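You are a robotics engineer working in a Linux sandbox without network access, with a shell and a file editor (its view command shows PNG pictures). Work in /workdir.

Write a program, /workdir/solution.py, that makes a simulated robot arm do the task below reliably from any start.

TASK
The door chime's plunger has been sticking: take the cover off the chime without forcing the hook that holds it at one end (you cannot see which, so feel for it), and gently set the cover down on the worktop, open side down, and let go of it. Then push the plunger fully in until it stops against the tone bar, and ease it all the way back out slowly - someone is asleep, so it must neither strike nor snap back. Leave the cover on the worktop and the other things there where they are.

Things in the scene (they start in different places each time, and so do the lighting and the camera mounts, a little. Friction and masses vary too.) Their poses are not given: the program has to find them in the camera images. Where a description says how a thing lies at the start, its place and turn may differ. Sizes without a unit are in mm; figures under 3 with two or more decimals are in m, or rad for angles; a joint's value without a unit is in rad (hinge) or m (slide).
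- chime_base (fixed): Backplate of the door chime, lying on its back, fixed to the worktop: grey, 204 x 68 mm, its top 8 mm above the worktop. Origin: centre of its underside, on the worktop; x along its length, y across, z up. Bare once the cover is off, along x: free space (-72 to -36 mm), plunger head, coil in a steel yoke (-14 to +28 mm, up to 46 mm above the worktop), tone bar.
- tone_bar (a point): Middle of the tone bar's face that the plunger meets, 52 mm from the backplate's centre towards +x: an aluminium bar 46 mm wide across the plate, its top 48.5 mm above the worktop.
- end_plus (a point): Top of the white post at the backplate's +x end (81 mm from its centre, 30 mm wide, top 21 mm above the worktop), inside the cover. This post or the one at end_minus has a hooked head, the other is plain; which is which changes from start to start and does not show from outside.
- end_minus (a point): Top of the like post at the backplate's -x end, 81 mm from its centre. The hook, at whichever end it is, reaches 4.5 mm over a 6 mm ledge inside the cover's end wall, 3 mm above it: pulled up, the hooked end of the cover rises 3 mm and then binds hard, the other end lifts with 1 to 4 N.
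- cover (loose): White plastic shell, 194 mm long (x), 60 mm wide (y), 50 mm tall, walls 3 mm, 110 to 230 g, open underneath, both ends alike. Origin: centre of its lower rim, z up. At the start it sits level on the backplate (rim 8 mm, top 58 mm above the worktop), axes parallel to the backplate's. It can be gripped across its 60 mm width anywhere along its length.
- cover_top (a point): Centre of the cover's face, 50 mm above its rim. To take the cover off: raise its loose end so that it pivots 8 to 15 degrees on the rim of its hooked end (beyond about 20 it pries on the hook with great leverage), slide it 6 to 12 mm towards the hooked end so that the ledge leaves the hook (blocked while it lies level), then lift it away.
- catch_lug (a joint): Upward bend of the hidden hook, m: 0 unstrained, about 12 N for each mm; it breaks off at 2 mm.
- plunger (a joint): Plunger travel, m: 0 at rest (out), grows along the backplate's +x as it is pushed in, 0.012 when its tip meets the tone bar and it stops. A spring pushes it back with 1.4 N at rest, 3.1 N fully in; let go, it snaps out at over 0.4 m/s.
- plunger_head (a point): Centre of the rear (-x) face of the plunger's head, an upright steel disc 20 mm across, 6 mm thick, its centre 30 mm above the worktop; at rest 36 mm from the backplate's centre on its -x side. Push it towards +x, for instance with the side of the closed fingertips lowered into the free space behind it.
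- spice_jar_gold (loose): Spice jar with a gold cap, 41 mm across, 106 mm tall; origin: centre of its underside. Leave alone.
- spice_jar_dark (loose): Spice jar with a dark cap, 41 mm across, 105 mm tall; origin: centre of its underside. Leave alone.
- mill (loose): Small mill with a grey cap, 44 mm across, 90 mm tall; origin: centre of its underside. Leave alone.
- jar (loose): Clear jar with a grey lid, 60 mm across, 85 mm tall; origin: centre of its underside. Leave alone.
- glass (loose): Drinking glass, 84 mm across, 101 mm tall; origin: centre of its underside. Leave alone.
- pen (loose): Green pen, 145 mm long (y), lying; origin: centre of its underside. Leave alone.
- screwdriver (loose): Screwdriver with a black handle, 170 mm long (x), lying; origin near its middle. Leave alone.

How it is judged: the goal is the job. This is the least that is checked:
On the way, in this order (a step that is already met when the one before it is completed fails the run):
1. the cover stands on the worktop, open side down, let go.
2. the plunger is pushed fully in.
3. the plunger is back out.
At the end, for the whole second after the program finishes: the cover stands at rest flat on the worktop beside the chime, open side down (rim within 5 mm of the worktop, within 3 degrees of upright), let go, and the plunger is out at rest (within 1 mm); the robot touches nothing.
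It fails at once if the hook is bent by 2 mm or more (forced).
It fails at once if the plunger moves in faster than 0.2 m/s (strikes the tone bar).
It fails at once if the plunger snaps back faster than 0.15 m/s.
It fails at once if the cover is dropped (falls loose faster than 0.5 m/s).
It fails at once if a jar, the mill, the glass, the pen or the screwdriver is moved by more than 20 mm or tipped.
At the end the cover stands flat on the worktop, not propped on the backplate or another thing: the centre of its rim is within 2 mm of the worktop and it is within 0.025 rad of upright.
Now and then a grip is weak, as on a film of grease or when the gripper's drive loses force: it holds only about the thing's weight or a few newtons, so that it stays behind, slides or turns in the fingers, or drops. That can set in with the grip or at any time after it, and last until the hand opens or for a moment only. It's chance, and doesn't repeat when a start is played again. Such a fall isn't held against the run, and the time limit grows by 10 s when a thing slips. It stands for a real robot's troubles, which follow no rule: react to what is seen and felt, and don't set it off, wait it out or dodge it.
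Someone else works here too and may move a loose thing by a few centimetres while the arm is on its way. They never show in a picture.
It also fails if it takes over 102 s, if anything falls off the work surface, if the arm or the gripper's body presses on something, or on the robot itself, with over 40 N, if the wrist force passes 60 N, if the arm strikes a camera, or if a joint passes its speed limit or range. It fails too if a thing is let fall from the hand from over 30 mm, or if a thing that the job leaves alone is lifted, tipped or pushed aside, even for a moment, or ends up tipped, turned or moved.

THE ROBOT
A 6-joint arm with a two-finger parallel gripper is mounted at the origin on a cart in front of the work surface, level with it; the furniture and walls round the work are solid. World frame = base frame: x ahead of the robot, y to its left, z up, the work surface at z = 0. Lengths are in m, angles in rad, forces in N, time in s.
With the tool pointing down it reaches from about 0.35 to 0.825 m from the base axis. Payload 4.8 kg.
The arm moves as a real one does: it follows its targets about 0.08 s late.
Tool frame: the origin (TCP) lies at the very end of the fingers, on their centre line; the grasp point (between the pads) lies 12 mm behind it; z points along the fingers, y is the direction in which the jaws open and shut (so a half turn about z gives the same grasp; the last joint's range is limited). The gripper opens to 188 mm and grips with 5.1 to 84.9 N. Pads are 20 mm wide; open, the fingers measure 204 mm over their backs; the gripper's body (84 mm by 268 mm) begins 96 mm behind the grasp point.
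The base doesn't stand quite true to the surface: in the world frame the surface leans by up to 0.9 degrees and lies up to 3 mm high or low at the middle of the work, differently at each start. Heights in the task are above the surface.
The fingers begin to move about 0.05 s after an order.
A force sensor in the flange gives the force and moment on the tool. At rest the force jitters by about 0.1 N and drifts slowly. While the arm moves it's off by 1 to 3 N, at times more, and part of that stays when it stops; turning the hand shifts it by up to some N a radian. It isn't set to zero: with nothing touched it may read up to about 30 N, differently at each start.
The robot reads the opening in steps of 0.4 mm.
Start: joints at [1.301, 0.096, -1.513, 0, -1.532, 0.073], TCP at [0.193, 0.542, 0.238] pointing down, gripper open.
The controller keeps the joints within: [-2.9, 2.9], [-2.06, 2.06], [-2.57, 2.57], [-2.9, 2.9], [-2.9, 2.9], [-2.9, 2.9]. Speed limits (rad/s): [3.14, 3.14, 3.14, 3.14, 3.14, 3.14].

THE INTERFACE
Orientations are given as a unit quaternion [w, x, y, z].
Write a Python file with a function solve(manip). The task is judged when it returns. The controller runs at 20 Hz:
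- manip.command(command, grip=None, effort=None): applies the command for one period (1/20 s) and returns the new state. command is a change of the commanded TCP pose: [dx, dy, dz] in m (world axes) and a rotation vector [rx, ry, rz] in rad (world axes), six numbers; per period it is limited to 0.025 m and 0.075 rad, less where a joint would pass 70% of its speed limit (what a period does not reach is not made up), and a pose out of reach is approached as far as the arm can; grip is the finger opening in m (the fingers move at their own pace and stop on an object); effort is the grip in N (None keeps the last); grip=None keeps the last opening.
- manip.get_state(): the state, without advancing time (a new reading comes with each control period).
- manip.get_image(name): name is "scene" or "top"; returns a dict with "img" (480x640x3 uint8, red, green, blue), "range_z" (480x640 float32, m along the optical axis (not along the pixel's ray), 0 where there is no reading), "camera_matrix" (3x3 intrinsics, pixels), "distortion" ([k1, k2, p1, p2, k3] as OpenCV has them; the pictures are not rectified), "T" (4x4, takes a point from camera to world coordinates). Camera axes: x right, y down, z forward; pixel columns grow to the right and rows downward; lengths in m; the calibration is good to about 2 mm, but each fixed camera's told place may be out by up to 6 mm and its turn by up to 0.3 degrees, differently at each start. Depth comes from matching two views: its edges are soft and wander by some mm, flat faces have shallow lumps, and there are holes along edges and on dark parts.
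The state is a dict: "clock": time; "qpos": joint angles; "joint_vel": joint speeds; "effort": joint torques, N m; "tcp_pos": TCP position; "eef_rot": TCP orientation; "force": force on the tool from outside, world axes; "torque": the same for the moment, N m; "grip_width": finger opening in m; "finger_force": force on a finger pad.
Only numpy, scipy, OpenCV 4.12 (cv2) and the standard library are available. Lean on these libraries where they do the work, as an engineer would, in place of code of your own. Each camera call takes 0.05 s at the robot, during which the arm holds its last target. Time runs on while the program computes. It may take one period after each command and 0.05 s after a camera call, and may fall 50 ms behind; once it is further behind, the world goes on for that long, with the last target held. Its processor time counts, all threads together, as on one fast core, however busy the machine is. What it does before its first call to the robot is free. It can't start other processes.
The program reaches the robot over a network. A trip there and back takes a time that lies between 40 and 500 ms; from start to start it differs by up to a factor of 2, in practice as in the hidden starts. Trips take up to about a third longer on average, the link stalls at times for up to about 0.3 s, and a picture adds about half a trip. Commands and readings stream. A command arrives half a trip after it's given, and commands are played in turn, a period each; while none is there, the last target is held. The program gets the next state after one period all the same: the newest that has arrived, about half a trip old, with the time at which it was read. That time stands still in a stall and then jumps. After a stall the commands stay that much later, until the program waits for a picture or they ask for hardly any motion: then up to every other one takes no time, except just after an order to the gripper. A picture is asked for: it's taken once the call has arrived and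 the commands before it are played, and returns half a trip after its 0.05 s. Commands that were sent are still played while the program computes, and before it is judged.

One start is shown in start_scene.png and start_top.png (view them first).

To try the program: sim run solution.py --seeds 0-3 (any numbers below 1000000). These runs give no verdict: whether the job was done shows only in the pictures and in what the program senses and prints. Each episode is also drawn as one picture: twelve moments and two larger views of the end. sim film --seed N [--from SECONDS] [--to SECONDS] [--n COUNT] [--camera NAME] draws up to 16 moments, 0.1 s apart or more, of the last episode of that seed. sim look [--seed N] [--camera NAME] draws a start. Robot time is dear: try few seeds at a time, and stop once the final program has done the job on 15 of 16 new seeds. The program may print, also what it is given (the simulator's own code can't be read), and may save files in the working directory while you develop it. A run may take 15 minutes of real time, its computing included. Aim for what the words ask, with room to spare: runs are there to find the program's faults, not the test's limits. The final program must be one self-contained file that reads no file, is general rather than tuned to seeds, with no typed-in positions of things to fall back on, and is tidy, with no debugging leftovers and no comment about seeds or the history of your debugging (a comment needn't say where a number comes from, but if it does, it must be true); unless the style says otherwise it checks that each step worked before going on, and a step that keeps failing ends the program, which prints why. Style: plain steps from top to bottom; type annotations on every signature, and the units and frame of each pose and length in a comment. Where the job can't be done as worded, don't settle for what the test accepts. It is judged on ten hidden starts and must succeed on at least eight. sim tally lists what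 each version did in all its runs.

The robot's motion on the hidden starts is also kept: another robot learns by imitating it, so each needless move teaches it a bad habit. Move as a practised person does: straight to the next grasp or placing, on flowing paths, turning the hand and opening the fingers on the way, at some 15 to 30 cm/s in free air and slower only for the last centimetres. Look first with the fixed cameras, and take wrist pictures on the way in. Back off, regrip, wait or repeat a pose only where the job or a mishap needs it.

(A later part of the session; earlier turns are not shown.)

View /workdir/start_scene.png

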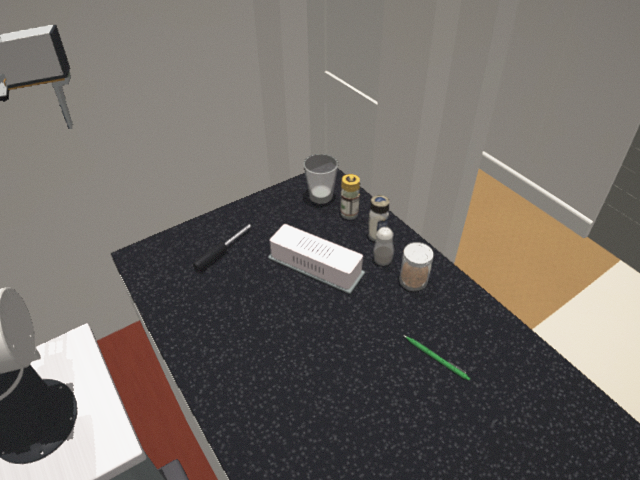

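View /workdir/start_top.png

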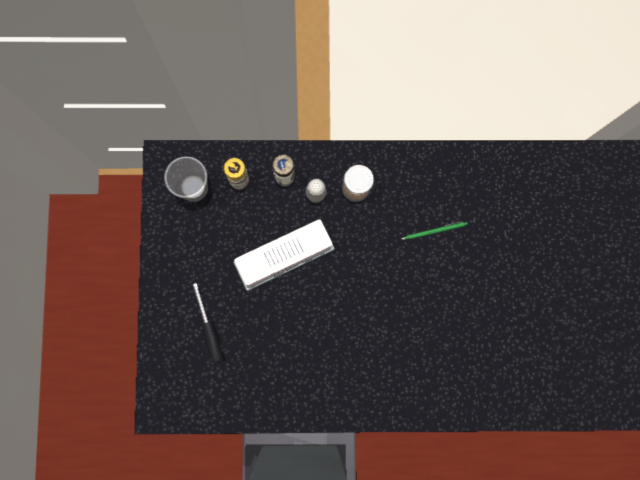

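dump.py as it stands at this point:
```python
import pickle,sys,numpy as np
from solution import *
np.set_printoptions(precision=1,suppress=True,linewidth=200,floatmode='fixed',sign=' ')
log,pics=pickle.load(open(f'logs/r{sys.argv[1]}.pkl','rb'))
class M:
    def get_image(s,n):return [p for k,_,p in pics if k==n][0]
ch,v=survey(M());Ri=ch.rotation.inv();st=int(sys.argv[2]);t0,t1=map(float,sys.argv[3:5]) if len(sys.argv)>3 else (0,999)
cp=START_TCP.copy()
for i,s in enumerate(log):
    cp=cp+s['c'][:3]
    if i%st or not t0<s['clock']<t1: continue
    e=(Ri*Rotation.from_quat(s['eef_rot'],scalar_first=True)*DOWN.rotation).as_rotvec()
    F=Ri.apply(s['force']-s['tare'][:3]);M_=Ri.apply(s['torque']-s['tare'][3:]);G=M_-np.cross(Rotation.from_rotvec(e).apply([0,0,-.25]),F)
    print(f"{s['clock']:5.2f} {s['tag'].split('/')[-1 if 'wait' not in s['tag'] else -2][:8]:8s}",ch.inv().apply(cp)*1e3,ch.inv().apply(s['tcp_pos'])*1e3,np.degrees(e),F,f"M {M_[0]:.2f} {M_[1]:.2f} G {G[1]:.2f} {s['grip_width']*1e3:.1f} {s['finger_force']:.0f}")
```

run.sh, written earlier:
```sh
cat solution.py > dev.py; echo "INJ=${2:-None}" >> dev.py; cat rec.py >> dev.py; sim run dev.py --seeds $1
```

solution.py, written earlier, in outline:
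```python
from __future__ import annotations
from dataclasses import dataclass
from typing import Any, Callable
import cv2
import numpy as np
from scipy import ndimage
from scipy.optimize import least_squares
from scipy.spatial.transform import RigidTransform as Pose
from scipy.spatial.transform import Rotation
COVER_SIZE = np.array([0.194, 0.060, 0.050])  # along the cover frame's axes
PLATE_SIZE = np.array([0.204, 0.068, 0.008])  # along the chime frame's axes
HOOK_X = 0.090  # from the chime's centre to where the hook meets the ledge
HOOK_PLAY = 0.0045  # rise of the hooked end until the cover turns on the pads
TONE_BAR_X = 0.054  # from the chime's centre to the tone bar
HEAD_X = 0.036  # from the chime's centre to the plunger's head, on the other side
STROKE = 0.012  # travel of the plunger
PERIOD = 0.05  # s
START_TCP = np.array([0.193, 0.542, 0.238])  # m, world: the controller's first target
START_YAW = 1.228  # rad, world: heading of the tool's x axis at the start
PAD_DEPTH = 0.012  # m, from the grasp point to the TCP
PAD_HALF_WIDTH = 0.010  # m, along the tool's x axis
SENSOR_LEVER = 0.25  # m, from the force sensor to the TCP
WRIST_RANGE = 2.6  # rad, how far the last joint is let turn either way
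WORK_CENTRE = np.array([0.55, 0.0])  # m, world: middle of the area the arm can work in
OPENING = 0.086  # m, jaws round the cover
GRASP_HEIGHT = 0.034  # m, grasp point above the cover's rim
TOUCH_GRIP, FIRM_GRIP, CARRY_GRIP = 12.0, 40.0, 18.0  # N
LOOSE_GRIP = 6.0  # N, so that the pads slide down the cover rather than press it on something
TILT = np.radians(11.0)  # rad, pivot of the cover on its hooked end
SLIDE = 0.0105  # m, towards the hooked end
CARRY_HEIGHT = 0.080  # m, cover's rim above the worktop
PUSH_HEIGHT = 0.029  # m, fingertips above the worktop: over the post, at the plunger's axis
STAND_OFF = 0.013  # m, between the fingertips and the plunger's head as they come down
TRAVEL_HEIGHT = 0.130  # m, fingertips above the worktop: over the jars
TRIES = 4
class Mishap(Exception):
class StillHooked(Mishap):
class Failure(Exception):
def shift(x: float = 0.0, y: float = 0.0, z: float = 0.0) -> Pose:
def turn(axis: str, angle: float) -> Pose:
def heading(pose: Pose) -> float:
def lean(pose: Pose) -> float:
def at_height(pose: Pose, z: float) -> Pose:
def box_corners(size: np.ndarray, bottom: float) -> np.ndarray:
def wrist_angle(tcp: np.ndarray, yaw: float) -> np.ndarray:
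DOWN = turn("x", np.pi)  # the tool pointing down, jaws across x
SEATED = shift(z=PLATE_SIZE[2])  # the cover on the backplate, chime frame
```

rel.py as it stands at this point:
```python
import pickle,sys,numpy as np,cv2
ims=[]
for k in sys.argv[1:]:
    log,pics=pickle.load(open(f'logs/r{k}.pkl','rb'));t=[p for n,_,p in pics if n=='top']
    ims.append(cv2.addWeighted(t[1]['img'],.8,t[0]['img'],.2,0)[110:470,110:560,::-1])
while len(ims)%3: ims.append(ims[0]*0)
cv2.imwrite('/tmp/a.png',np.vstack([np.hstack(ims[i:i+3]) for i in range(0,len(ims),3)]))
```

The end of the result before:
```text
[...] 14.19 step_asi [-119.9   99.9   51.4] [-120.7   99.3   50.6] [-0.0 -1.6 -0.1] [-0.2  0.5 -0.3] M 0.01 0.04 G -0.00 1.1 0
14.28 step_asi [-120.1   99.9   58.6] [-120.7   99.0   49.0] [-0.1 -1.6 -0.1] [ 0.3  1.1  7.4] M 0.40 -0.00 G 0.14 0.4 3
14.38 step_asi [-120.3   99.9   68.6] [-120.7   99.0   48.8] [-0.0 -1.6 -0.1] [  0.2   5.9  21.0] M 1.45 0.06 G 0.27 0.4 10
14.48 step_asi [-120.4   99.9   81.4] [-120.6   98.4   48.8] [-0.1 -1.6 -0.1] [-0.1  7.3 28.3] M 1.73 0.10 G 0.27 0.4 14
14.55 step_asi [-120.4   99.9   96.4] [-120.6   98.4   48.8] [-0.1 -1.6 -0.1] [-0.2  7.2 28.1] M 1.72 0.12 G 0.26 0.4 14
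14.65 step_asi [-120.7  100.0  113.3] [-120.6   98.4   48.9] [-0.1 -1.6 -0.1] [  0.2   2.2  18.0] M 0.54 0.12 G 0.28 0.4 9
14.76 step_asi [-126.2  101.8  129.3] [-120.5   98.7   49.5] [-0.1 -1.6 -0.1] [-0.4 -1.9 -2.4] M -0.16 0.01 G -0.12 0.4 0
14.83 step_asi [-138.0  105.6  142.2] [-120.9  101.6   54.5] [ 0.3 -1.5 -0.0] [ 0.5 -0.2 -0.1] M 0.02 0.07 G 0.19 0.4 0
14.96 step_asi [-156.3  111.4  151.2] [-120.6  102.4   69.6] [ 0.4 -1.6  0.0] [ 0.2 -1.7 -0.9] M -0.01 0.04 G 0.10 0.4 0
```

```bash
cd /workdir; sim run solution.py --seeds 100-107
```

```text
seed 100: ran (26.26 s, 0.19 s of it while the program computed)
  peaks (forces smoothed over 0.04 s; joint_speed as a share of its limit): {'wrist_N': 21.1, 'joint_speed': 0.27}
  printed:
    The hook is at the +x end.
    The cover stands on the worktop.
    The plunger went 11.1 mm in, stopped, and followed the fingers out.
    Done.
seed 101: ran (30.33 s, 0.19 s of it while the program computed)
  peaks (forces smoothed over 0.04 s; joint_speed as a share of its limit): {'wrist_N': 13.46, 'joint_speed': 0.3}
  printed:
    The grip is too weak to feel the hook: letting go.
    The hook is at the -x end.
    The cover stands on the worktop.
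    The plunger went 12.0 mm in, stopped, and followed the fingers out.
    Done.
seed 102: ran (26.5 s, 0.2 s of it while the program computed)
  peaks (forces smoothed over 0.04 s; joint_speed as a share of its limit): {'wrist_N': 18.73, 'joint_speed': 0.32}
  printed:
    The hook is at the -x end.
    The cover stands on the worktop.
    The plunger went 12.2 mm in, stopped, and followed the fingers out.
    Done.
seed 103: ran (26.77 s, 0.2 s of it while the program computed)
  peaks (forces smoothed over 0.04 s; joint_speed as a share of its limit): {'wrist_N': 12.88, 'joint_speed': 0.21}
  printed:
    The hook is at the -x end.
    The cover stands on the worktop.
    The plunger went 11.9 mm in, stopped, and followed the fingers out.
    Done.
seed 104: ran (24.82 s, 0.16 s of it while the program computed)
  peaks (forces smoothed over 0.04 s; joint_speed as a share of its limit): {'wrist_N': 15.91, 'joint_speed': 0.23}
  printed:
    The hook is at the +x end.
    The cover stands on the worktop.
    The plunger went 12.1 mm in, stopped, and followed the fingers out.
    Done.
seed 105: ran (30.04 s, 0.2 s of it while the program computed)
  peaks (forces smoothed over 0.04 s; joint_speed as a share of its limit): {'wrist_N': 13.75, 'joint_speed': 0.23}
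  printed:
    The grip is too weak to feel the hook: letting go.
    The grip is too weak to feel the hook: letting go.
    The hook is at the -x end.
    The cover stands on the worktop.
    The plunger went 12.2 mm in, stopped, and followed the fingers out.
    Done.
seed 106: ran (25.73 s, 0.15 s of it while the program computed)
  peaks (forces smoothed over 0.04 s; joint_speed as a share of its limit): {'wrist_N': 10.5, 'joint_speed': 0.28}
  printed:
    The hook is at the +x end.
    The cover stands on the worktop.
    The plunger went 12.2 mm in, stopped, and followed the fingers out.
    Done.
seed 107: ran (25.66 s, 0.2 s of it while the program computed)
  peaks (forces smoothed over 0.04 s; joint_speed as a share of its limit): {'wrist_N': 13.04, 'joint_speed': 0.21}
  printed:
    The hook is at the +x end.
    The cover stands on the worktop.
    The plunger went 12.1 mm in, stopped, and followed the fingers out.
    Done.
seed 100 drawn, picture: /workdir/pics/film_35_100.png
seed 101 drawn, picture: /workdir/pics/film_35_101.png
seed 102 drawn, picture: /workdir/pics/film_35_102.png
seed 103 drawn, picture: /workdir/pics/film_35_103.png
seed 104 drawn, picture: /workdir/pics/film_35_104.png
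seed 105 drawn, picture: /workdir/pics/film_35_105.png
seed 106 drawn, picture: /workdir/pics/film_35_106.png
seed 107 drawn, picture: /workdir/pics/film_35_107.png
8 run
```

```bash
cd /workdir; sim film --seed 105 --from 5 --to 13 --n 12 --camera scene; cat > ends.py <<'E'
import cv2,sys,numpy as np
L=[]
for f in sys.argv[1:]:
    im=cv2.imread(f);a=im[675:,:600][100:400,120:520];b=im[675:,600:][80:380,130:530];L.append(np.hstack([a,b]));cv2.putText(L[-1],f[-7:-4],(5,20),0,.7,(0,255,255),2)
cv2.imwrite('/tmp/a.png',cv2.convertScaleAbs(np.vstack([np.hstack(L[i:i+2]) for i in range(0,len(L),2)]),alpha=1.3))
E
python3 ends.py pics/film_35_10?.png; sh run.sh 101; sh run.sh 105
```

View /tmp/a.png

```text
picture: /workdir/pics/part_1_105.png
seed 101: ran (26.27 s, 0.2 s of it while the program computed)
  peaks (forces smoothed over 0.04 s; joint_speed as a share of its limit): {'wrist_N': 21.9, 'joint_speed': 0.3}
  printed:
    The hook is at the -x end.
    The cover stands on the worktop.
    The plunger went 11.6 mm in, stopped, and followed the fingers out.
    Done.
    log 23486
seed 101 drawn, picture: /workdir/pics/film_36_101.png
1 run
seed 105: ran (23.79 s, 0.22 s of it while the program computed)
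  peaks (forces smoothed over 0.04 s; joint_speed as a share of its limit): {'wrist_N': 17.73, 'joint_speed': 0.21}
  printed:
    The hook is at the -x end.
    The cover stands on the worktop.
    The plunger went 12.0 mm in, stopped, and followed the fingers out.
    Done.
    log 65813
seed 105 drawn, picture: /workdir/pics/film_37_105.png
1 run
```

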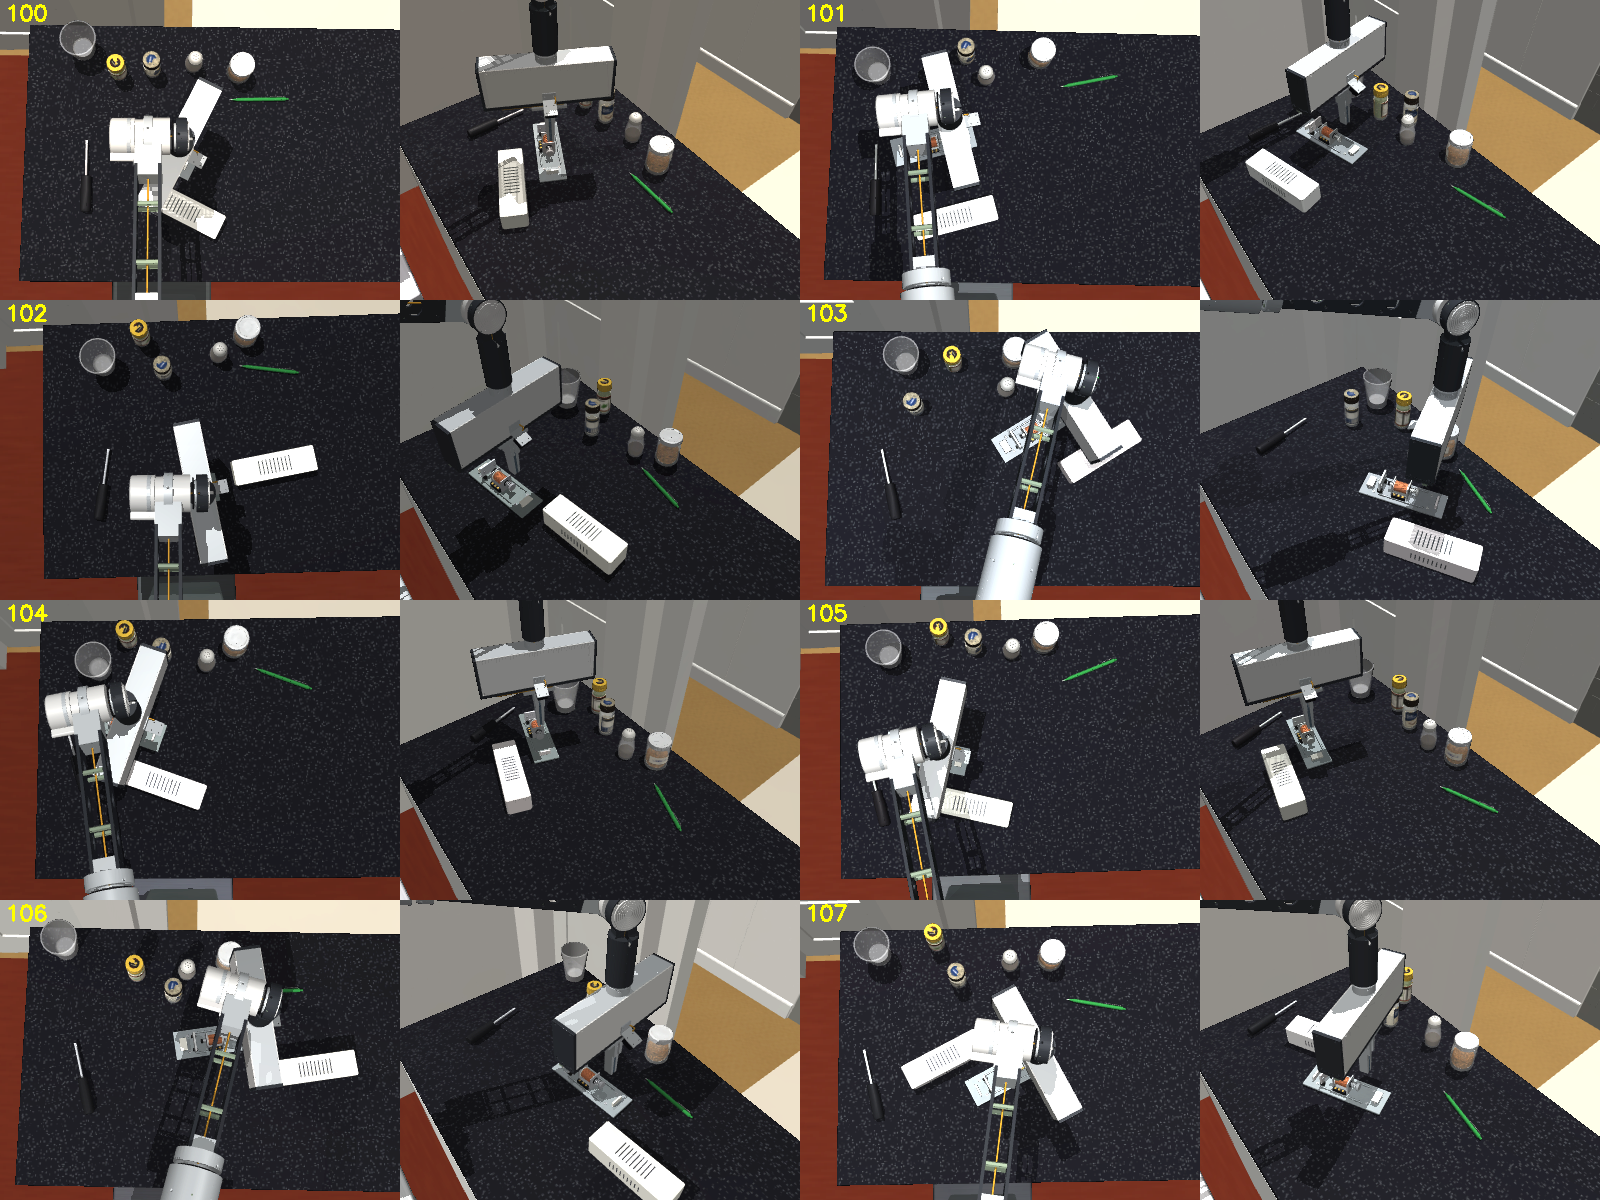

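```bash
cd /workdir; for k in 23486 65813; do python3 dump.py $k 3 5 9 | grep -A4 feel_for | tail -9 | cut -c1-140; done; sim run solution.py --seeds 108-115; python3 ends.py $(ls -t pics/film_*_1[01]?.png | head -8 | sort)
```

View /tmp/a.png

```text
 7.11 feel_for [  0.0   2.4  37.1] [-0.7  3.3 34.1] [ 0.1  0.0 -0.0] [ 0.5  0.1 -4.4] M -0.02 -0.03 G 0.11 60.0 40
 7.27 feel_for [  0.0   2.4  37.7] [-0.7  3.3 34.5] [ 0.1 -0.0 -0.0] [ 0.3  0.1 -5.8] M -0.01 -0.10 G -0.02 60.0 40
 7.39 feel_for [  0.0   2.4  38.3] [-0.7  3.4 34.8] [ 0.1 -0.0 -0.0] [-0.0  0.1 -7.2] M -0.16 -0.13 G -0.13 60.0 40
 7.52 feel_for [  0.0   2.4  38.9] [-0.6  3.6 35.2] [ 0.1 -0.0 -0.0] [ 0.2 -0.9 -9.2] M -0.30 -0.23 G -0.19 60.0 40
 7.72 feel_for [  0.0   2.4  39.5] [-0.7  3.6 36.7] [ 0.1 -0.0 -0.0] [ -0.2  -0.2 -10.0] M -0.05 -0.13 G -0.17 60.0 40
 7.87 free_cov [-0.1  2.4 40.0] [-0.7  3.5 37.8] [ 0.1 -0.0 -0.1] [-0.8 -0.1 -9.6] M 0.06 -0.16 G -0.35 60.0 40
 8.02 free_cov [-0.8  2.4 40.9] [-0.8  3.3 38.7] [ 0.1 -0.0 -0.1] [-1.1  0.4 -9.5] M 0.04 -0.13 G -0.41 60.0 40
 8.16 free_cov [-2.1  2.4 42.8] [-0.8  3.2 39.5] [ 0.1 -0.0 -0.2] [-1.8  0.3 -9.5] M 0.05 -0.05 G -0.50 60.0 40
 8.30 free_cov [-3.7  2.4 44.9] [-0.8  3.2 40.2] [ 0.1 -0.0 -0.1] [ -1.6   0.2 -10.0] M 0.05 -0.07 G -0.46 60.0 40
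 5.67 feel_for [-0.0 -0.3 34.6] [-0.8  0.4 30.6] [ 0.1  0.1  0.0] [ 0.2  0.1  0.6] M -0.14 -0.12 G -0.08 60.0 40
 5.85 feel_for [-0.0 -0.3 35.2] [-1.3  1.2 30.7] [ 0.3  0.2  0.0] [ 0.1  0.1 -0.1] M -0.10 -0.18 G -0.15 60.0 40
 6.03 feel_for [-0.0 -0.3 35.8] [-1.2  1.2 32.0] [ 0.3  0.2 -0.0] [-0.2  1.1 -2.0] M 0.00 0.01 G -0.04 60.0 40
 6.17 feel_for [-0.0 -0.3 36.4] [-0.7  0.3 33.8] [ 0.1  0.1 -0.0] [-0.1  0.6 -2.8] M -0.03 -0.06 G -0.09 60.0 40
 6.33 feel_for [-0.0 -0.3 37.0] [-0.8  0.3 34.5] [ 0.1  0.1 -0.0] [-0.7  0.5 -6.2] M -0.03 -0.23 G -0.41 60.0 40
 6.43 free_cov [-0.4 -0.3 37.7] [-0.8  0.4 34.9] [ 0.1  0.1 -0.0] [-0.9  0.3 -7.8] M -0.05 -0.26 G -0.48 60.0 40
 6.59 free_cov [-1.3 -0.3 39.4] [-0.9  0.4 35.7] [ 0.1  0.1  0.0] [-2.5  0.7 -8.9] M -0.01 -0.14 G -0.75 60.0 40
 6.78 free_cov [-2.5 -0.3 41.8] [-0.4  0.5 37.1] [ 0.1 -0.0  0.1] [-1.6 -0.1 -9.4] M -0.05 -0.16 G -0.58 60.0 40
 6.88 free_cov [-3.8 -0.3 44.2] [-0.1  0.6 39.5] [ 0.2 -0.5  0.2] [-2.0  0.0 -9.4] M -0.07 -0.03 G -0.56 60.0 40
seed 108: ran (25.26 s, 0.22 s of it while the program computed)
  peaks (forces smoothed over 0.04 s; joint_speed as a share of its limit): {'wrist_N': 19.84, 'joint_speed': 0.26}
  printed:
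    The hook is at the -x end.
    The cover stands on the worktop.
    The plunger went 12.2 mm in, stopped, and followed the fingers out.
    Done.
seed 109: ran (26.77 s, 0.2 s of it while the program computed)
  peaks (forces smoothed over 0.04 s; joint_speed as a share of its limit): {'wrist_N': 19.83, 'joint_speed': 0.26}
  printed:
    The hook is at the +x end.
    The cover stands on the worktop.
    The plunger went 12.0 mm in, stopped, and followed the fingers out.
    Done.
seed 110: ran (26.87 s, 0.18 s of it while the program computed)
  peaks (forces smoothed over 0.04 s; joint_speed as a share of its limit): {'wrist_N': 20.3, 'joint_speed': 0.3}
  printed:
    The hook is at the +x end.
    The cover stands on the worktop.
    The plunger went 11.1 mm in, stopped, and followed the fingers out.
    Done.
seed 111: ran (27.07 s, 0.22 s of it while the program computed)
  peaks (forces smoothed over 0.04 s; joint_speed as a share of its limit): {'wrist_N': 13.13, 'joint_speed': 0.31}
  printed:
    The hook is at the +x end.
    The cover stands on the worktop.
    The plunger went 11.8 mm in, stopped, and followed the fingers out.
    Done.
seed 112: ran (24.31 s, 0.21 s of it while the program computed)
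  peaks (forces smoothed over 0.04 s; joint_speed as a share of its limit): {'wrist_N': 16.07, 'joint_speed': 0.23}
  printed:
    The hook is at the +x end.
    The cover stands on the worktop.
    The plunger went 12.0 mm in, stopped, and followed the fingers out.
    Done.
seed 113: ran (25.59 s, 0.2 s of it while the program computed)
  peaks (forces smoothed over 0.04 s; joint_speed as a share of its limit): {'wrist_N': 19.03, 'joint_speed': 0.39}
  printed:
    The hook is at the -x end.
    The cover stands on the worktop.
    The plunger went 10.6 mm in, stopped, and followed the fingers out.
    Done.
seed 114: ran (26.12 s, 0.23 s of it while the program computed)
  peaks (forces smoothed over 0.04 s; joint_speed as a share of its limit): {'wrist_N': 18.93, 'joint_speed': 0.27}
  printed:
    The hook is at the +x end.
    The cover stands on the worktop.
    The plunger went 12.1 mm in, stopped, and followed the fingers out.
    Done.
seed 115: ran (26.81 s, 0.21 s of it while the program computed)
  peaks (forces smoothed over 0.04 s; joint_speed as a share of its limit): {'wrist_N': 18.19, 'joint_speed': 0.24}
  printed:
    The hook is at the +x end.
    The cover stands on the worktop.
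    The plunger went 12.0 mm in, stopped, and followed the fingers out.
    Done.
seed 108 drawn, picture: /workdir/pics/film_45_108.png
seed 109 drawn, picture: /workdir/pics/film_45_109.png
seed 110 drawn, picture: /workdir/pics/film_45_110.png
seed 111 drawn, picture: /workdir/pics/film_45_111.png
seed 112 drawn, picture: /workdir/pics/film_45_112.png
seed 113 drawn, picture: /workdir/pics/film_45_113.png
seed 114 drawn, picture: /workdir/pics/film_45_114.png
seed 115 drawn, picture: /workdir/pics/film_45_115.png
8 run
```

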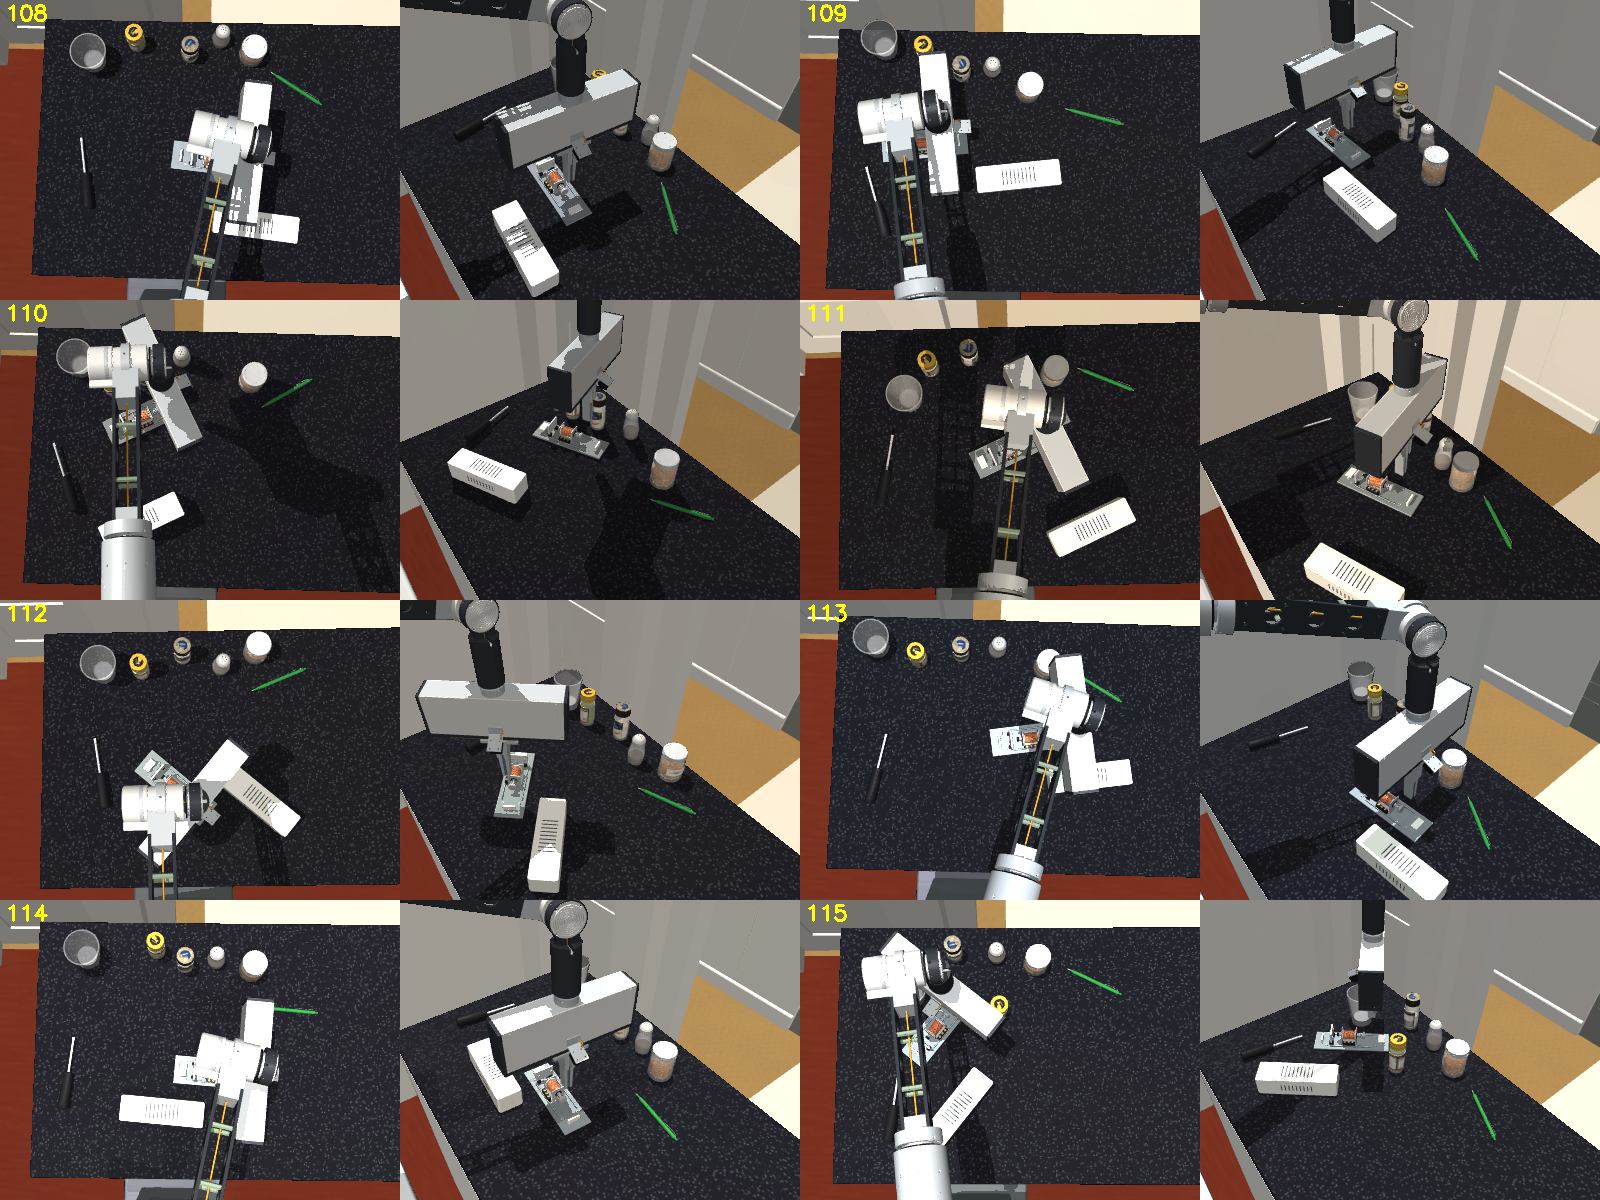

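```bash
cd /workdir; python3 dump.py 23486 1 4.7 8.1 | cut -c1-140; python3 dump.py 23486 3 8.1 11.5 | cut -c1-140; cat > probe.py <<'E'
import pickle,glob,numpy as np
from solution import *
np.set_printoptions(precision=2,suppress=True,linewidth=220,floatmode='fixed',sign=' ')
for f in sorted(glob.glob('logs/r*.pkl')):
    log,pics=pickle.load(open(f,'rb'))
    idx=[i for i,s in enumerate(log) if 'feel_for' in s['tag']];e=idx[-1];b=e
    while 'feel_for' in log[b-1]['tag']: b-=1
    L=log[b:e+10];Ri=(Rotation.from_quat(L[0]['eef_rot'],scalar_first=True)*DOWN.rotation).inv()
    z=np.array([s['tcp_pos'][2]-L[0]['tcp_pos'][2] for s in L])*1e3
    F=Ri.apply([s['force']-s['tare'][:3] for s in L]);M=Ri.apply([s['torque']-s['tare'][3:] for s in L]);G=M[:,1]+.25*F[:,0];h=np.sign(G[-4:].mean())
    out=[]
    for lo,hi in((-1,.3),(.3,2),(2,3.2),(3.2,4),(4,5),(5,8)):
        m=(z>=lo)&(z<hi);out.append(f"{F[m,2].mean():5.1f}/{h*G[m].mean():5.2f}" if m.any() else ' '*11)
    print(f[6:-4].ljust(6),' | '.join(out),' worst wrong-sign G %.2f'%(-h*G).max())
E
python3 probe.py
```

```text
 4.72 reach_fo [  0.0   0.0  30.2] [-0.5 -0.6 58.5] [-0.0 -0.0  0.0] [-1.5  2.9  0.5] M -0.07 -0.01 G -0.39 86.0 0
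 4.72 reach_fo [ 0.0 -0.0 30.0] [-0.5 -0.5 57.7] [-0.0 -0.0  0.0] [-2.3  2.8  0.4] M -0.07 0.00 G -0.56 86.0 0
 4.78 close_on [ 0.0 -0.0 30.0] [-0.4 -0.4 52.6] [-0.0 -0.0  0.1] [-1.3  2.6 -0.4] M -0.07 -0.03 G -0.36 86.0 0
 4.83 close_on [ 0.0 -0.0 30.0] [-0.4 -0.3 48.2] [-0.0 -0.0  0.1] [-1.6  2.9 -0.6] M -0.06 0.02 G -0.38 86.0 0
 4.89 close_on [ 0.0 -0.0 30.0] [-0.3 -0.2 43.4] [ 0.0 -0.0  0.0] [-1.1  1.8 -0.0] M -0.07 -0.02 G -0.31 86.0 0
 4.94 close_on [ 0.0 -0.0 30.0] [-0.3 -0.3 40.6] [-0.0 -0.0  0.0] [-1.5  2.5 -0.3] M -0.07 0.02 G -0.36 86.0 0
 4.99 close_on [ 0.0 -0.0 30.0] [-0.2 -0.3 38.0] [-0.0 -0.0  0.0] [-0.8  2.3 -0.3] M -0.08 -0.03 G -0.23 86.0 0
 5.04 close_on [ 0.0 -0.0 30.0] [-0.2 -0.3 35.9] [-0.0 -0.0  0.0] [-2.1  2.6 -0.6] M -0.08 0.00 G -0.52 86.0 0
 5.08 close_on [ 0.0 -0.0 30.0] [-0.2 -0.2 34.7] [-0.0 -0.0  0.0] [-1.2  1.9 -0.3] M -0.07 -0.01 G -0.32 86.0 0
 5.12 close_on [ 0.0 -0.0 30.0] [-0.2 -0.2 33.1] [-0.0 -0.0  0.0] [-1.6  2.7 -0.0] M -0.08 -0.02 G -0.42 86.0 0
 5.17 close_on [ 0.0 -0.0 30.0] [-0.1 -0.2 31.9] [-0.0 -0.0  0.0] [-1.8  2.3 -0.2] M -0.08 -0.03 G -0.47 86.0 0
 5.26 close_on [ 0.0 -0.0 30.0] [-0.3 -0.2 30.8] [-0.0 -0.0  0.0] [-2.2  2.3 -0.0] M -0.08 -0.02 G -0.58 86.0 0
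 5.32 close_on [ 0.0 -0.0 30.0] [-0.4 -0.2 30.6] [-0.0  0.0  0.0] [-2.0  2.3  0.3] M -0.08 -0.03 G -0.54 86.0 0
 5.37 close_on [ 0.0 -0.0 30.0] [-0.4 -0.3 30.6] [-0.0  0.0  0.0] [-2.1  2.3  0.4] M -0.08 -0.04 G -0.55 84.4 0
 5.42 close_on [ 0.0 -0.0 30.0] [-0.4 -0.3 30.6] [-0.0  0.0  0.0] [-2.1  2.3  0.5] M -0.08 -0.04 G -0.57 76.0 0
 5.47 close_on [  0.0   0.0  30.0] [-0.4  0.1 30.6] [ 0.0  0.0  0.0] [-2.2  3.1  0.3] M -0.06 -0.03 G -0.58 65.7 0
 5.52 close_on [  0.0   0.0  30.0] [-0.3  2.4 30.6] [ 0.4 -0.0  0.0] [-1.3  7.4  0.9] M 0.52 0.03 G -0.29 60.0 12
 5.56 close_on [  0.0   0.0  30.0] [-0.3  2.4 30.6] [ 0.4 -0.0  0.0] [-0.9  6.0  2.2] M 0.59 -0.12 G -0.33 60.0 12
 5.61 close_on [  0.0   0.0  30.0] [-0.3  2.4 30.6] [ 0.4 -0.0  0.0] [-0.8  6.2  3.4] M 0.69 -0.15 G -0.34 60.0 12
 5.65 feel_for [  0.0   0.1  30.1] [-0.3  2.4 30.6] [ 0.4 -0.0  0.0] [ 1.4  4.3  4.6] M 0.95 -0.11 G 0.24 60.0 12
 5.70 feel_for [  0.0   0.2  30.2] [-0.3  2.4 30.6] [ 0.4 -0.0  0.0] [ 1.6  4.4  4.7] M 0.94 -0.09 G 0.29 60.0 12
 5.75 feel_for [  0.0   0.4  30.5] [-0.3  2.4 30.6] [ 0.4 -0.0  0.0] [ 1.6  4.4  4.5] M 0.94 -0.09 G 0.30 60.0 12
 5.81 feel_for [  0.0   0.6  30.8] [-0.3  2.4 30.6] [ 0.4 -0.0  0.0] [ 1.3  4.2  4.1] M 0.91 -0.09 G 0.24 60.0 12
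 5.86 feel_for [  0.0   0.9  31.2] [-0.3  2.4 30.6] [ 0.4 -0.0  0.0] [ 1.5  4.3  4.2] M 0.92 -0.09 G 0.28 60.0 12
 5.90 feel_for [  0.0   1.3  31.6] [-0.3  2.4 30.6] [ 0.4 -0.0  0.0] [ 1.5  4.4  4.6] M 0.94 -0.11 G 0.27 60.0 12
 5.95 feel_for [  0.0   1.6  31.9] [-0.3  2.4 30.6] [ 0.4 -0.0  0.0] [ 1.5  4.6  4.6] M 0.93 -0.11 G 0.27 60.0 12
 6.02 feel_for [  0.0   1.9  32.3] [-0.3  2.4 30.6] [ 0.4 -0.0  0.0] [ 1.5  4.5  4.3] M 0.90 -0.10 G 0.27 60.0 40
 6.07 feel_for [  0.0   2.1  32.7] [-0.3  2.4 30.6] [ 0.4 -0.0  0.0] [ 1.6  4.5  4.5] M 0.89 -0.10 G 0.29 60.0 40
 6.11 feel_for [  0.0   2.3  33.0] [-0.3  2.4 30.6] [ 0.4 -0.0  0.0] [ 1.5  4.4  4.6] M 0.90 -0.09 G 0.29 60.0 40
 6.14 feel_for [  0.0   2.4  33.2] [-0.3  2.4 30.6] [ 0.4 -0.0  0.0] [ 1.6  4.5  4.7] M 0.89 -0.10 G 0.29 60.0 40
 6.19 feel_for [  0.0   2.4  33.5] [-0.3  2.4 30.6] [ 0.4 -0.0  0.0] [ 1.5  4.3  5.1] M 0.88 -0.13 G 0.26 60.0 40
 6.24 feel_for [  0.0   2.4  33.7] [-0.3  2.4 30.6] [ 0.4 -0.0  0.0] [ 1.7  3.6  6.3] M 0.76 -0.13 G 0.30 60.0 40
 6.29 feel_for [  0.0   2.4  33.9] [-0.3  2.4 30.6] [ 0.4 -0.0  0.0] [ 1.5  3.4  7.0] M 0.67 -0.13 G 0.25 60.0 40
 6.34 feel_for [  0.0   2.4  34.1] [-0.3  2.4 30.6] [ 0.4 -0.0  0.0] [ 1.7  2.8  7.4] M 0.63 -0.14 G 0.28 60.0 40
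 6.39 feel_for [-0.0  2.4 34.3] [-0.3  2.4 30.6] [ 0.4  0.0  0.0] [ 1.8  2.5  8.4] M 0.55 -0.16 G 0.28 60.0 40
 6.44 feel_for [  0.0   2.4  34.5] [-0.3  2.5 30.6] [ 0.4  0.0  0.0] [ 1.2  0.1  5.2] M 0.18 -0.08 G 0.22 60.0 40
 6.46 feel_for [  0.0   2.4  34.7] [-0.3  2.5 30.6] [ 0.3  0.0  0.0] [ 0.8 -0.4  4.6] M 0.05 -0.05 G 0.15 60.0 40
 6.51 feel_for [  0.0   2.4  34.9] [-0.3  2.5 30.6] [ 0.3  0.0  0.0] [ 1.0 -0.2  3.6] M 0.03 -0.03 G 0.21 60.0 40
 6.56 feel_for [  0.0   2.4  35.1] [-0.3  2.5 30.7] [ 0.3  0.0  0.0] [ 0.8 -0.3  2.6] M 0.03 -0.03 G 0.18 60.0 40
 6.64 feel_for [  0.0   2.4  35.3] [-0.3  2.5 30.7] [ 0.2  0.0  0.0] [ 0.7  0.2 -0.7] M -0.01 0.04 G 0.21 60.0 40
 6.71 feel_for [  0.0   2.4  35.5] [-0.5  2.8 30.9] [ 0.2  0.0 -0.0] [ 1.0 -0.5 -2.1] M 0.01 0.03 G 0.28 60.0 40
 6.76 feel_for [  0.0   2.4  35.7] [-0.6  3.2 31.4] [ 0.2  0.0 -0.0] [ 0.8 -0.1 -2.1] M 0.03 0.04 G 0.24 60.0 40
 6.82 feel_for [  0.0   2.4  35.9] [-0.7  3.1 32.2] [ 0.2  0.0 -0.0] [ 0.9 -0.2 -2.0] M 0.01 0.06 G 0.29 60.0 40
 6.87 feel_for [  0.0   2.4  36.1] [-0.7  3.2 32.7] [ 0.1  0.0 -0.0] [ 1.0 -0.1 -2.0] M 0.02 0.04 G 0.28 60.0 40
 6.92 feel_for [  0.0   2.4  36.3] [-0.7  3.2 33.2] [ 0.1  0.0 -0.0] [ 0.5  0.1 -1.8] M 0.02 0.04 G 0.17 60.0 40
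 6.93 feel_for [  0.0   2.4  36.5] [-0.7  3.2 33.3] [ 0.1  0.0 -0.0] [ 0.5 -0.2 -2.0] M 0.01 0.03 G 0.17 60.0 40
 6.98 feel_for [  0.0   2.4  36.7] [-0.7  3.3 33.7] [ 0.1  0.0 -0.0] [ 1.0 -0.0 -2.5] M -0.00 0.03 G 0.28 60.0 40
 7.06 feel_for [  0.0   2.4  36.9] [-0.7  3.3 33.9] [ 0.1  0.0 -0.0] [ 0.5 -0.1 -3.8] M -0.02 0.00 G 0.13 60.0 40
 7.11 feel_for [  0.0   2.4  37.1] [-0.7  3.3 34.1] [ 0.1  0.0 -0.0] [ 0.5  0.1 -4.4] M -0.02 -0.03 G 0.11 60.0 40
 7.17 feel_for [  0.0   2.4  37.3] [-0.7  3.3 34.2] [ 0.1 -0.0 -0.0] [ 0.4  0.2 -4.8] M -0.02 -0.07 G 0.02 60.0 40
 7.22 feel_for [  0.0   2.4  37.5] [-0.7  3.3 34.4] [ 0.1  0.0 -0.0] [ 0.3  0.2 -5.4] M -0.01 -0.05 G 0.03 60.0 40
 7.27 feel_for [  0.0   2.4  37.7] [-0.7  3.3 34.5] [ 0.1 -0.0 -0.0] [ 0.3  0.1 -5.8] M -0.01 -0.10 G -0.02 60.0 40
 7.32 feel_for [  0.0   2.4  37.9] [-0.7  3.3 34.6] [ 0.1 -0.0 -0.0] [ 0.3  0.3 -6.2] M -0.02 -0.13 G -0.06 60.0 40
 7.37 feel_for [  0.0   2.4  38.1] [-0.7  3.4 34.7] [ 0.1 -0.0 -0.0] [ 0.1  0.4 -7.0] M -0.11 -0.10 G -0.07 60.0 40
 7.39 feel_for [  0.0   2.4  38.3] [-0.7  3.4 34.8] [ 0.1 -0.0 -0.0] [-0.0  0.1 -7.2] M -0.16 -0.13 G -0.13 60.0 40
 7.44 feel_for [  0.0   2.4  38.5] [-0.6  3.5 34.9] [ 0.1 -0.0 -0.0] [ 0.1 -0.3 -7.9] M -0.24 -0.20 G -0.17 60.0 40
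 7.49 feel_for [  0.0   2.4  38.7] [-0.6  3.6 35.1] [ 0.1 -0.0  0.0] [-0.1 -1.0 -9.0] M -0.33 -0.23 G -0.25 60.0 40
 7.52 feel_for [  0.0   2.4  38.9] [-0.6  3.6 35.2] [ 0.1 -0.0 -0.0] [ 0.2 -0.9 -9.2] M -0.30 -0.23 G -0.19 60.0 40
 7.57 feel_for [  0.0   2.4  39.1] [-0.7  3.6 35.5] [ 0.1 -0.0 -0.0] [-0.2 -0.6 -9.3] M -0.29 -0.19 G -0.24 60.0 40
 7.67 feel_for [  0.0   2.4  39.3] [-0.7  3.6 36.3] [ 0.1 -0.0 -0.0] [-0.5  0.2 -9.6] M -0.13 -0.16 G -0.28 60.0 40
 7.72 feel_for [  0.0   2.4  39.5] [-0.7  3.6 36.7] [ 0.1 -0.0 -0.0] [ -0.2  -0.2 -10.0] M -0.05 -0.13 G -0.17 60.0 40
 7.77 feel_for [  0.0   2.4  39.7] [-0.7  3.6 37.1] [ 0.1 -0.0 -0.0] [-0.7  0.1 -9.4] M 0.02 -0.15 G -0.33 60.0 40
 7.82 feel_for [  0.0   2.4  39.9] [-0.7  3.5 37.4] [ 0.1 -0.0 -0.1] [-0.8 -0.1 -9.7] M 0.06 -0.14 G -0.33 60.0 40
 7.87 free_cov [-0.1  2.4 40.0] [-0.7  3.5 37.8] [ 0.1 -0.0 -0.1] [-0.8 -0.1 -9.6] M 0.06 -0.16 G -0.35 60.0 40
 7.92 free_cov [-0.2  2.4 40.2] [-0.8  3.4 38.1] [ 0.1 -0.0 -0.1] [-1.0  0.2 -9.2] M 0.05 -0.14 G -0.38 60.0 40
 7.97 free_cov [-0.5  2.4 40.5] [-0.8  3.4 38.5] [ 0.1 -0.0 -0.1] [-0.2  0.6 -9.9] M 0.06 -0.12 G -0.18 60.0 40
 8.02 free_cov [-0.8  2.4 40.9] [-0.8  3.3 38.7] [ 0.1 -0.0 -0.1] [-1.1  0.4 -9.5] M 0.04 -0.13 G -0.41 60.0 40
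 8.07 free_cov [-1.1  2.4 41.4] [-0.8  3.3 39.0] [ 0.1 -0.0 -0.2] [ -1.0   0.4 -10.0] M 0.04 -0.07 G -0.33 60.0 40
 8.16 free_cov [-2.1  2.4 42.8] [-0.8  3.2 39.5] [ 0.1 -0.0 -0.2] [-1.8  0.3 -9.5] M 0.05 -0.05 G -0.50 60.0 40
 8.30 free_cov [-3.7  2.4 44.9] [-0.8  3.2 40.2] [ 0.1 -0.0 -0.1] [ -1.6   0.2 -10.0] M 0.05 -0.07 G -0.46 60.0 40
 8.47 free_cov [-5.3  2.4 47.1] [-1.1  3.3 41.4] [ 0.2 -0.6 -0.1] [ -0.8   0.0 -10.5] M 0.05 -0.11 G -0.34 60.0 40
 8.62 free_cov [-7.3  2.4 48.5] [-2.0  3.3 44.0] [ 0.1 -2.1 -0.1] [ 0.6  1.4 -9.1] M 0.34 -0.28 G -0.20 60.0 40
 8.77 free_cov [-9.8  2.4 49.0] [-3.5  2.5 47.7] [-0.1 -3.9 -0.1] [ 1.0  2.6 -7.7] M 0.56 -0.45 G -0.33 60.0 40
 8.84 free_cov [-12.5   2.4  49.0] [-4.3  1.7 48.8] [-0.2 -4.8 -0.0] [ 2.2  1.3 -7.1] M 0.38 -0.50 G -0.11 60.0 40
 8.84 free_cov [-15.1   2.4  49.1] [-4.3  1.7 48.8] [-0.2 -4.8 -0.0] [ 2.2  1.3 -7.1] M 0.38 -0.50 G -0.11 60.0 40
 9.18 free_cov [-16.7   2.4  50.1] [-10.1   0.7  51.1] [-0.2 -7.3  0.0] [ 0.9 -0.4 -1.4] M 0.02 0.17 G 0.35 60.0 40
 9.33 free_cov [-17.2   2.4  52.4] [-10.3   0.2  50.6] [-0.3 -7.4  0.2] [ 1.2  0.5 -1.5] M 0.04 0.25 G 0.49 60.0 40
 9.51 free_cov [-17.2   2.4  55.1] [-11.9   0.5  50.3] [-0.3 -7.5  0.2] [ 2.3 -0.1  0.8] M 0.03 0.17 G 0.77 60.0 40
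 9.66 free_cov [-17.2   2.4  57.5] [-15.1   0.7  49.8] [-0.2 -7.5  0.1] [ 1.1 -0.1  0.6] M 0.01 0.31 G 0.59 60.0 40
 9.80 free_cov [-17.2   2.4  58.8] [-17.2   1.9  49.7] [-0.1 -7.6  0.1] [ 0.9  0.2 -0.2] M -0.03 0.21 G 0.44 60.0 40
 9.91 free_cov [-17.2   2.4  59.0] [-17.8   2.5  50.3] [ 0.0 -7.6  0.1] [ 1.0  0.3 -0.9] M 0.00 0.16 G 0.39 60.0 40
10.10 free_cov [-17.2   2.4  59.0] [-17.7   3.1  51.9] [ 0.2 -7.6  0.1] [ 0.5  0.0 -1.2] M 0.00 0.15 G 0.23 60.0 40
10.23 free_cov [-17.2   2.4  59.0] [-17.6   3.2  54.2] [ 0.2 -7.7  0.0] [ 1.1 -0.4 -2.1] M 0.01 0.16 G 0.36 60.0 40
10.39 set_cove [-17.2   2.4  60.8] [-17.7   2.6  57.7] [ 0.1 -7.6 -0.0] [ 0.8  0.1 -1.4] M -0.00 0.17 G 0.34 60.0 40
10.53 set_cove [-17.2   2.4  68.2] [-17.7   2.4  58.9] [ 0.0 -7.6 -0.0] [ 0.7  0.2 -1.5] M -0.00 0.17 G 0.29 60.0 40
10.72 set_cove [-17.2   2.7  80.9] [-17.7   2.3  59.3] [ 0.0 -7.6 -0.0] [ 0.9  0.2 -2.1] M 0.00 0.19 G 0.34 60.0 18
10.85 set_cove [-16.9  10.6  93.4] [-19.1   2.1  61.3] [-0.0 -7.2 -0.2] [-0.1  0.5 -2.3] M 0.01 0.24 G 0.14 60.0 18
10.99 set_cove [-16.3  29.6 100.4] [-19.1   0.4  69.2] [-0.2 -5.6 -0.1] [ 0.8  0.1 -1.8] M 0.05 0.14 G 0.29 60.0 18
11.15 set_cove [-15.2  59.3 102.0] [-18.7   0.6  79.9] [-0.2 -2.9 -0.1] [ 0.2  0.4 -2.2] M 0.01 0.10 G 0.11 60.0 18
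11.32 set_cove [-14.1  92.3 102.0] [-14.9   5.5  93.5] [-0.1  0.3  0.2] [ 1.2  0.5 -0.7] M -0.01 -0.06 G 0.24 60.0 18
11.42 set_cove [-13.0 125.3 102.0] [-13.4  12.3  97.4] [-0.2  1.7  0.3] [ 2.6 -0.2 -0.3] M -0.02 -0.10 G 0.54 60.0 18
11047    0.5/ 0.05 |  -1.7/ 0.05 |  -1.5/ 0.06 |  -4.6/ 0.39 |  -8.4/ 0.74 |  -8.1/ 0.70  worst wrong-sign G 0.05
16326   -0.6/-0.02 |  -2.3/-0.04 |  -2.7/ 0.04 |  -5.4/ 0.26 |  -8.2/ 0.45 |  -9.3/ 0.49  worst wrong-sign G 0.13
23486    4.4/-0.26 |  -2.0/-0.26 |  -2.1/-0.23 |  -5.0/-0.03 |  -8.2/ 0.18 |  -9.7/ 0.29  worst wrong-sign G 0.30
26977    2.5/-0.06 |  -2.7/-0.02 |  -2.8/ 0.05 |  -5.2/ 0.16 |  -9.4/ 0.53 | -10.0/ 0.53  worst wrong-sign G 0.25
30877    0.1/-0.00 |  -1.2/ 0.05 |  -1.3/ 0.05 |  -4.6/ 0.19 |  -8.0/ 0.51 |  -8.8/ 0.65  worst wrong-sign G 0.07
3440    -0.0/ 0.03 |  -1.6/ 0.08 |  -1.6/ 0.04 |  -4.5/ 0.35 |  -7.3/ 0.64 | -10.0/ 0.67  worst wrong-sign G 0.05
36036   -0.0/-0.04 |  -2.0/-0.04 |  -2.4/-0.10 |  -4.6/ 0.06 |  -7.2/ 0.42 |  -8.6/ 0.42  worst wrong-sign G 0.16
36314    1.8/-0.04 |  -1.1/-0.05 |  -1.6/-0.01 |  -4.7/ 0.26 |  -7.5/ 0.56 |  -8.8/ 0.60  worst wrong-sign G 0.16
37387   -0.4/-0.06 |  -2.4/-0.01 |  -2.6/ 0.06 |  -4.4/ 0.30 |  -7.3/ 0.51 |  -9.4/ 0.61  worst wrong-sign G 0.15
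40839   -0.7/-0.07 |  -2.7/-0.09 |  -3.0/-0.08 |  -4.7/ 0.04 |  -8.2/ 0.37 |  -9.1/ 0.54  worst wrong-sign G 0.15
41975   -0.2/-0.12 |  -1.9/-0.20 |  -2.5/-0.02 |  -5.6/ 0.22 |  -9.1/ 0.48 |  -9.9/ 0.47  worst wrong-sign G 0.27
46266   -0.1/-0.09 |  -2.2/-0.02 |  -2.3/ 0.05 |  -5.2/ 0.23 |  -8.4/ 0.44 | -10.6/ 0.67  worst wrong-sign G 0.16
46728    0.1/-0.06 |  -2.0/-0.13 |  -2.1/-0.02 |  -4.8/ 0.25 |  -8.3/ 0.51 |  -9.9/ 0.65  worst wrong-sign G 0.24
47594    1.5/-0.14 |  -1.8/-0.26 |  -2.0/-0.18 |  -4.7/ 0.05 |  -8.8/ 0.38 |  -9.8/ 0.58  worst wrong-sign G 0.28
53756    0.2/-0.02 |  -2.0/-0.04 |  -2.0/ 0.06 |  -5.2/ 0.29 |  -9.5/ 0.60 | -11.3/ 0.70  worst wrong-sign G 0.08
65813    0.2/ 0.09 |  -2.0/ 0.08 |  -1.9/-0.01 |  -4.7/ 0.24 |  -7.8/ 0.54 |  -9.1/ 0.72  worst wrong-sign G 0.11
81883    0.2/ 0.02 |  -1.4/ 0.02 |  -1.9/-0.07 |  -4.3/ 0.15 |  -7.9/ 0.49 |  -9.0/ 0.60  worst wrong-sign G 0.10
83969    0.1/ 0.03 |  -2.6/ 0.07 |  -4.5/ 0.16 |  -6.3/ 0.32 |  -7.4/ 0.48 |  -9.1/ 0.57  worst wrong-sign G 0.01
96791    0.2/-0.03 |  -0.8/-0.13 |  -0.8/-0.11 |  -3.5/ 0.20 |  -7.5/ 0.51 |  -8.9/ 0.67  worst wrong-sign G 0.17
```

```bash
cd /workdir; sim tally | tail -30; python3 - <<'E'
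import ast,re
s=open('solution.py').read();t=ast.parse(s)
print('unannotated',[f.name for f in ast.walk(t) if isinstance(f,ast.FunctionDef) and (f.returns is None or any(a.annotation is None and a.arg!='self' for a in f.args.args))])
print('unused',[n for n in set(re.findall(r'^(?:def |class )?([A-Za-z_]+)(?= =|\(|:)',s,re.M))|set(re.findall(r'def (\w+)',s)) if len(re.findall(r'\b'+n+r'\b',s))<2])
print(re.findall(r'DEV|seed|lambda|open\(|pickle',s), len(s.splitlines()))
E
```

```text
versions 1-3: 10 runs
version 4, dev.py: 3 runs, on seeds 0-2; peak wrist force 16 N, highest fall 0 mm, largest shift of a thing to be left alone 0 mm
version 5, dev.py: 6 runs, on seeds 3-8; peak wrist force 20 N, highest fall 0 mm, largest shift of a thing to be left alone 1 mm
version 6, dev.py: 1 runs, on seeds 9; peak wrist force 24 N, highest fall 5 mm, largest shift of a thing to be left alone 0 mm
version 7, dev.py: 1 runs, on seeds 10; peak wrist force 10 N, highest fall 39 mm, largest shift of a thing to be left alone 0 mm
version 8, dev.py: 1 runs, on seeds 11; peak wrist force 11 N, highest fall 58 mm, largest shift of a thing to be left alone 0 mm
version 9, dev.py: 1 runs, on seeds 12; peak wrist force 10 N, highest fall 24 mm, largest shift of a thing to be left alone 0 mm
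version 10, dev.py: 1 runs, on seeds 13; peak wrist force 13 N, highest fall 3 mm, largest shift of a thing to be left alone 0 mm
version 11, dev.py: 1 runs, on seeds 14; peak wrist force 18 N, highest fall 0 mm, largest shift of a thing to be left alone 0 mm
version 12, dev.py: 1 runs, on seeds 15; peak wrist force 29 N, highest fall 36 mm, largest shift of a thing to be left alone 1 mm
version 13, dev.py: 1 runs, on seeds 16; peak wrist force 11 N, highest fall 54 mm, largest shift of a thing to be left alone 0 mm
version 14, solution.py as it stands: 16 runs, on seeds 100-115; peak wrist force 21 N, highest fall 0 mm, largest shift of a thing to be left alone 1 mm
version 15, dev.py: 2 runs, on seeds 101,105; peak wrist force 22 N, highest fall 0 mm, largest shift of a thing to be left alone 1 mm
unannotated []
unused ['solve', 'Frames']
['open('] 885
```

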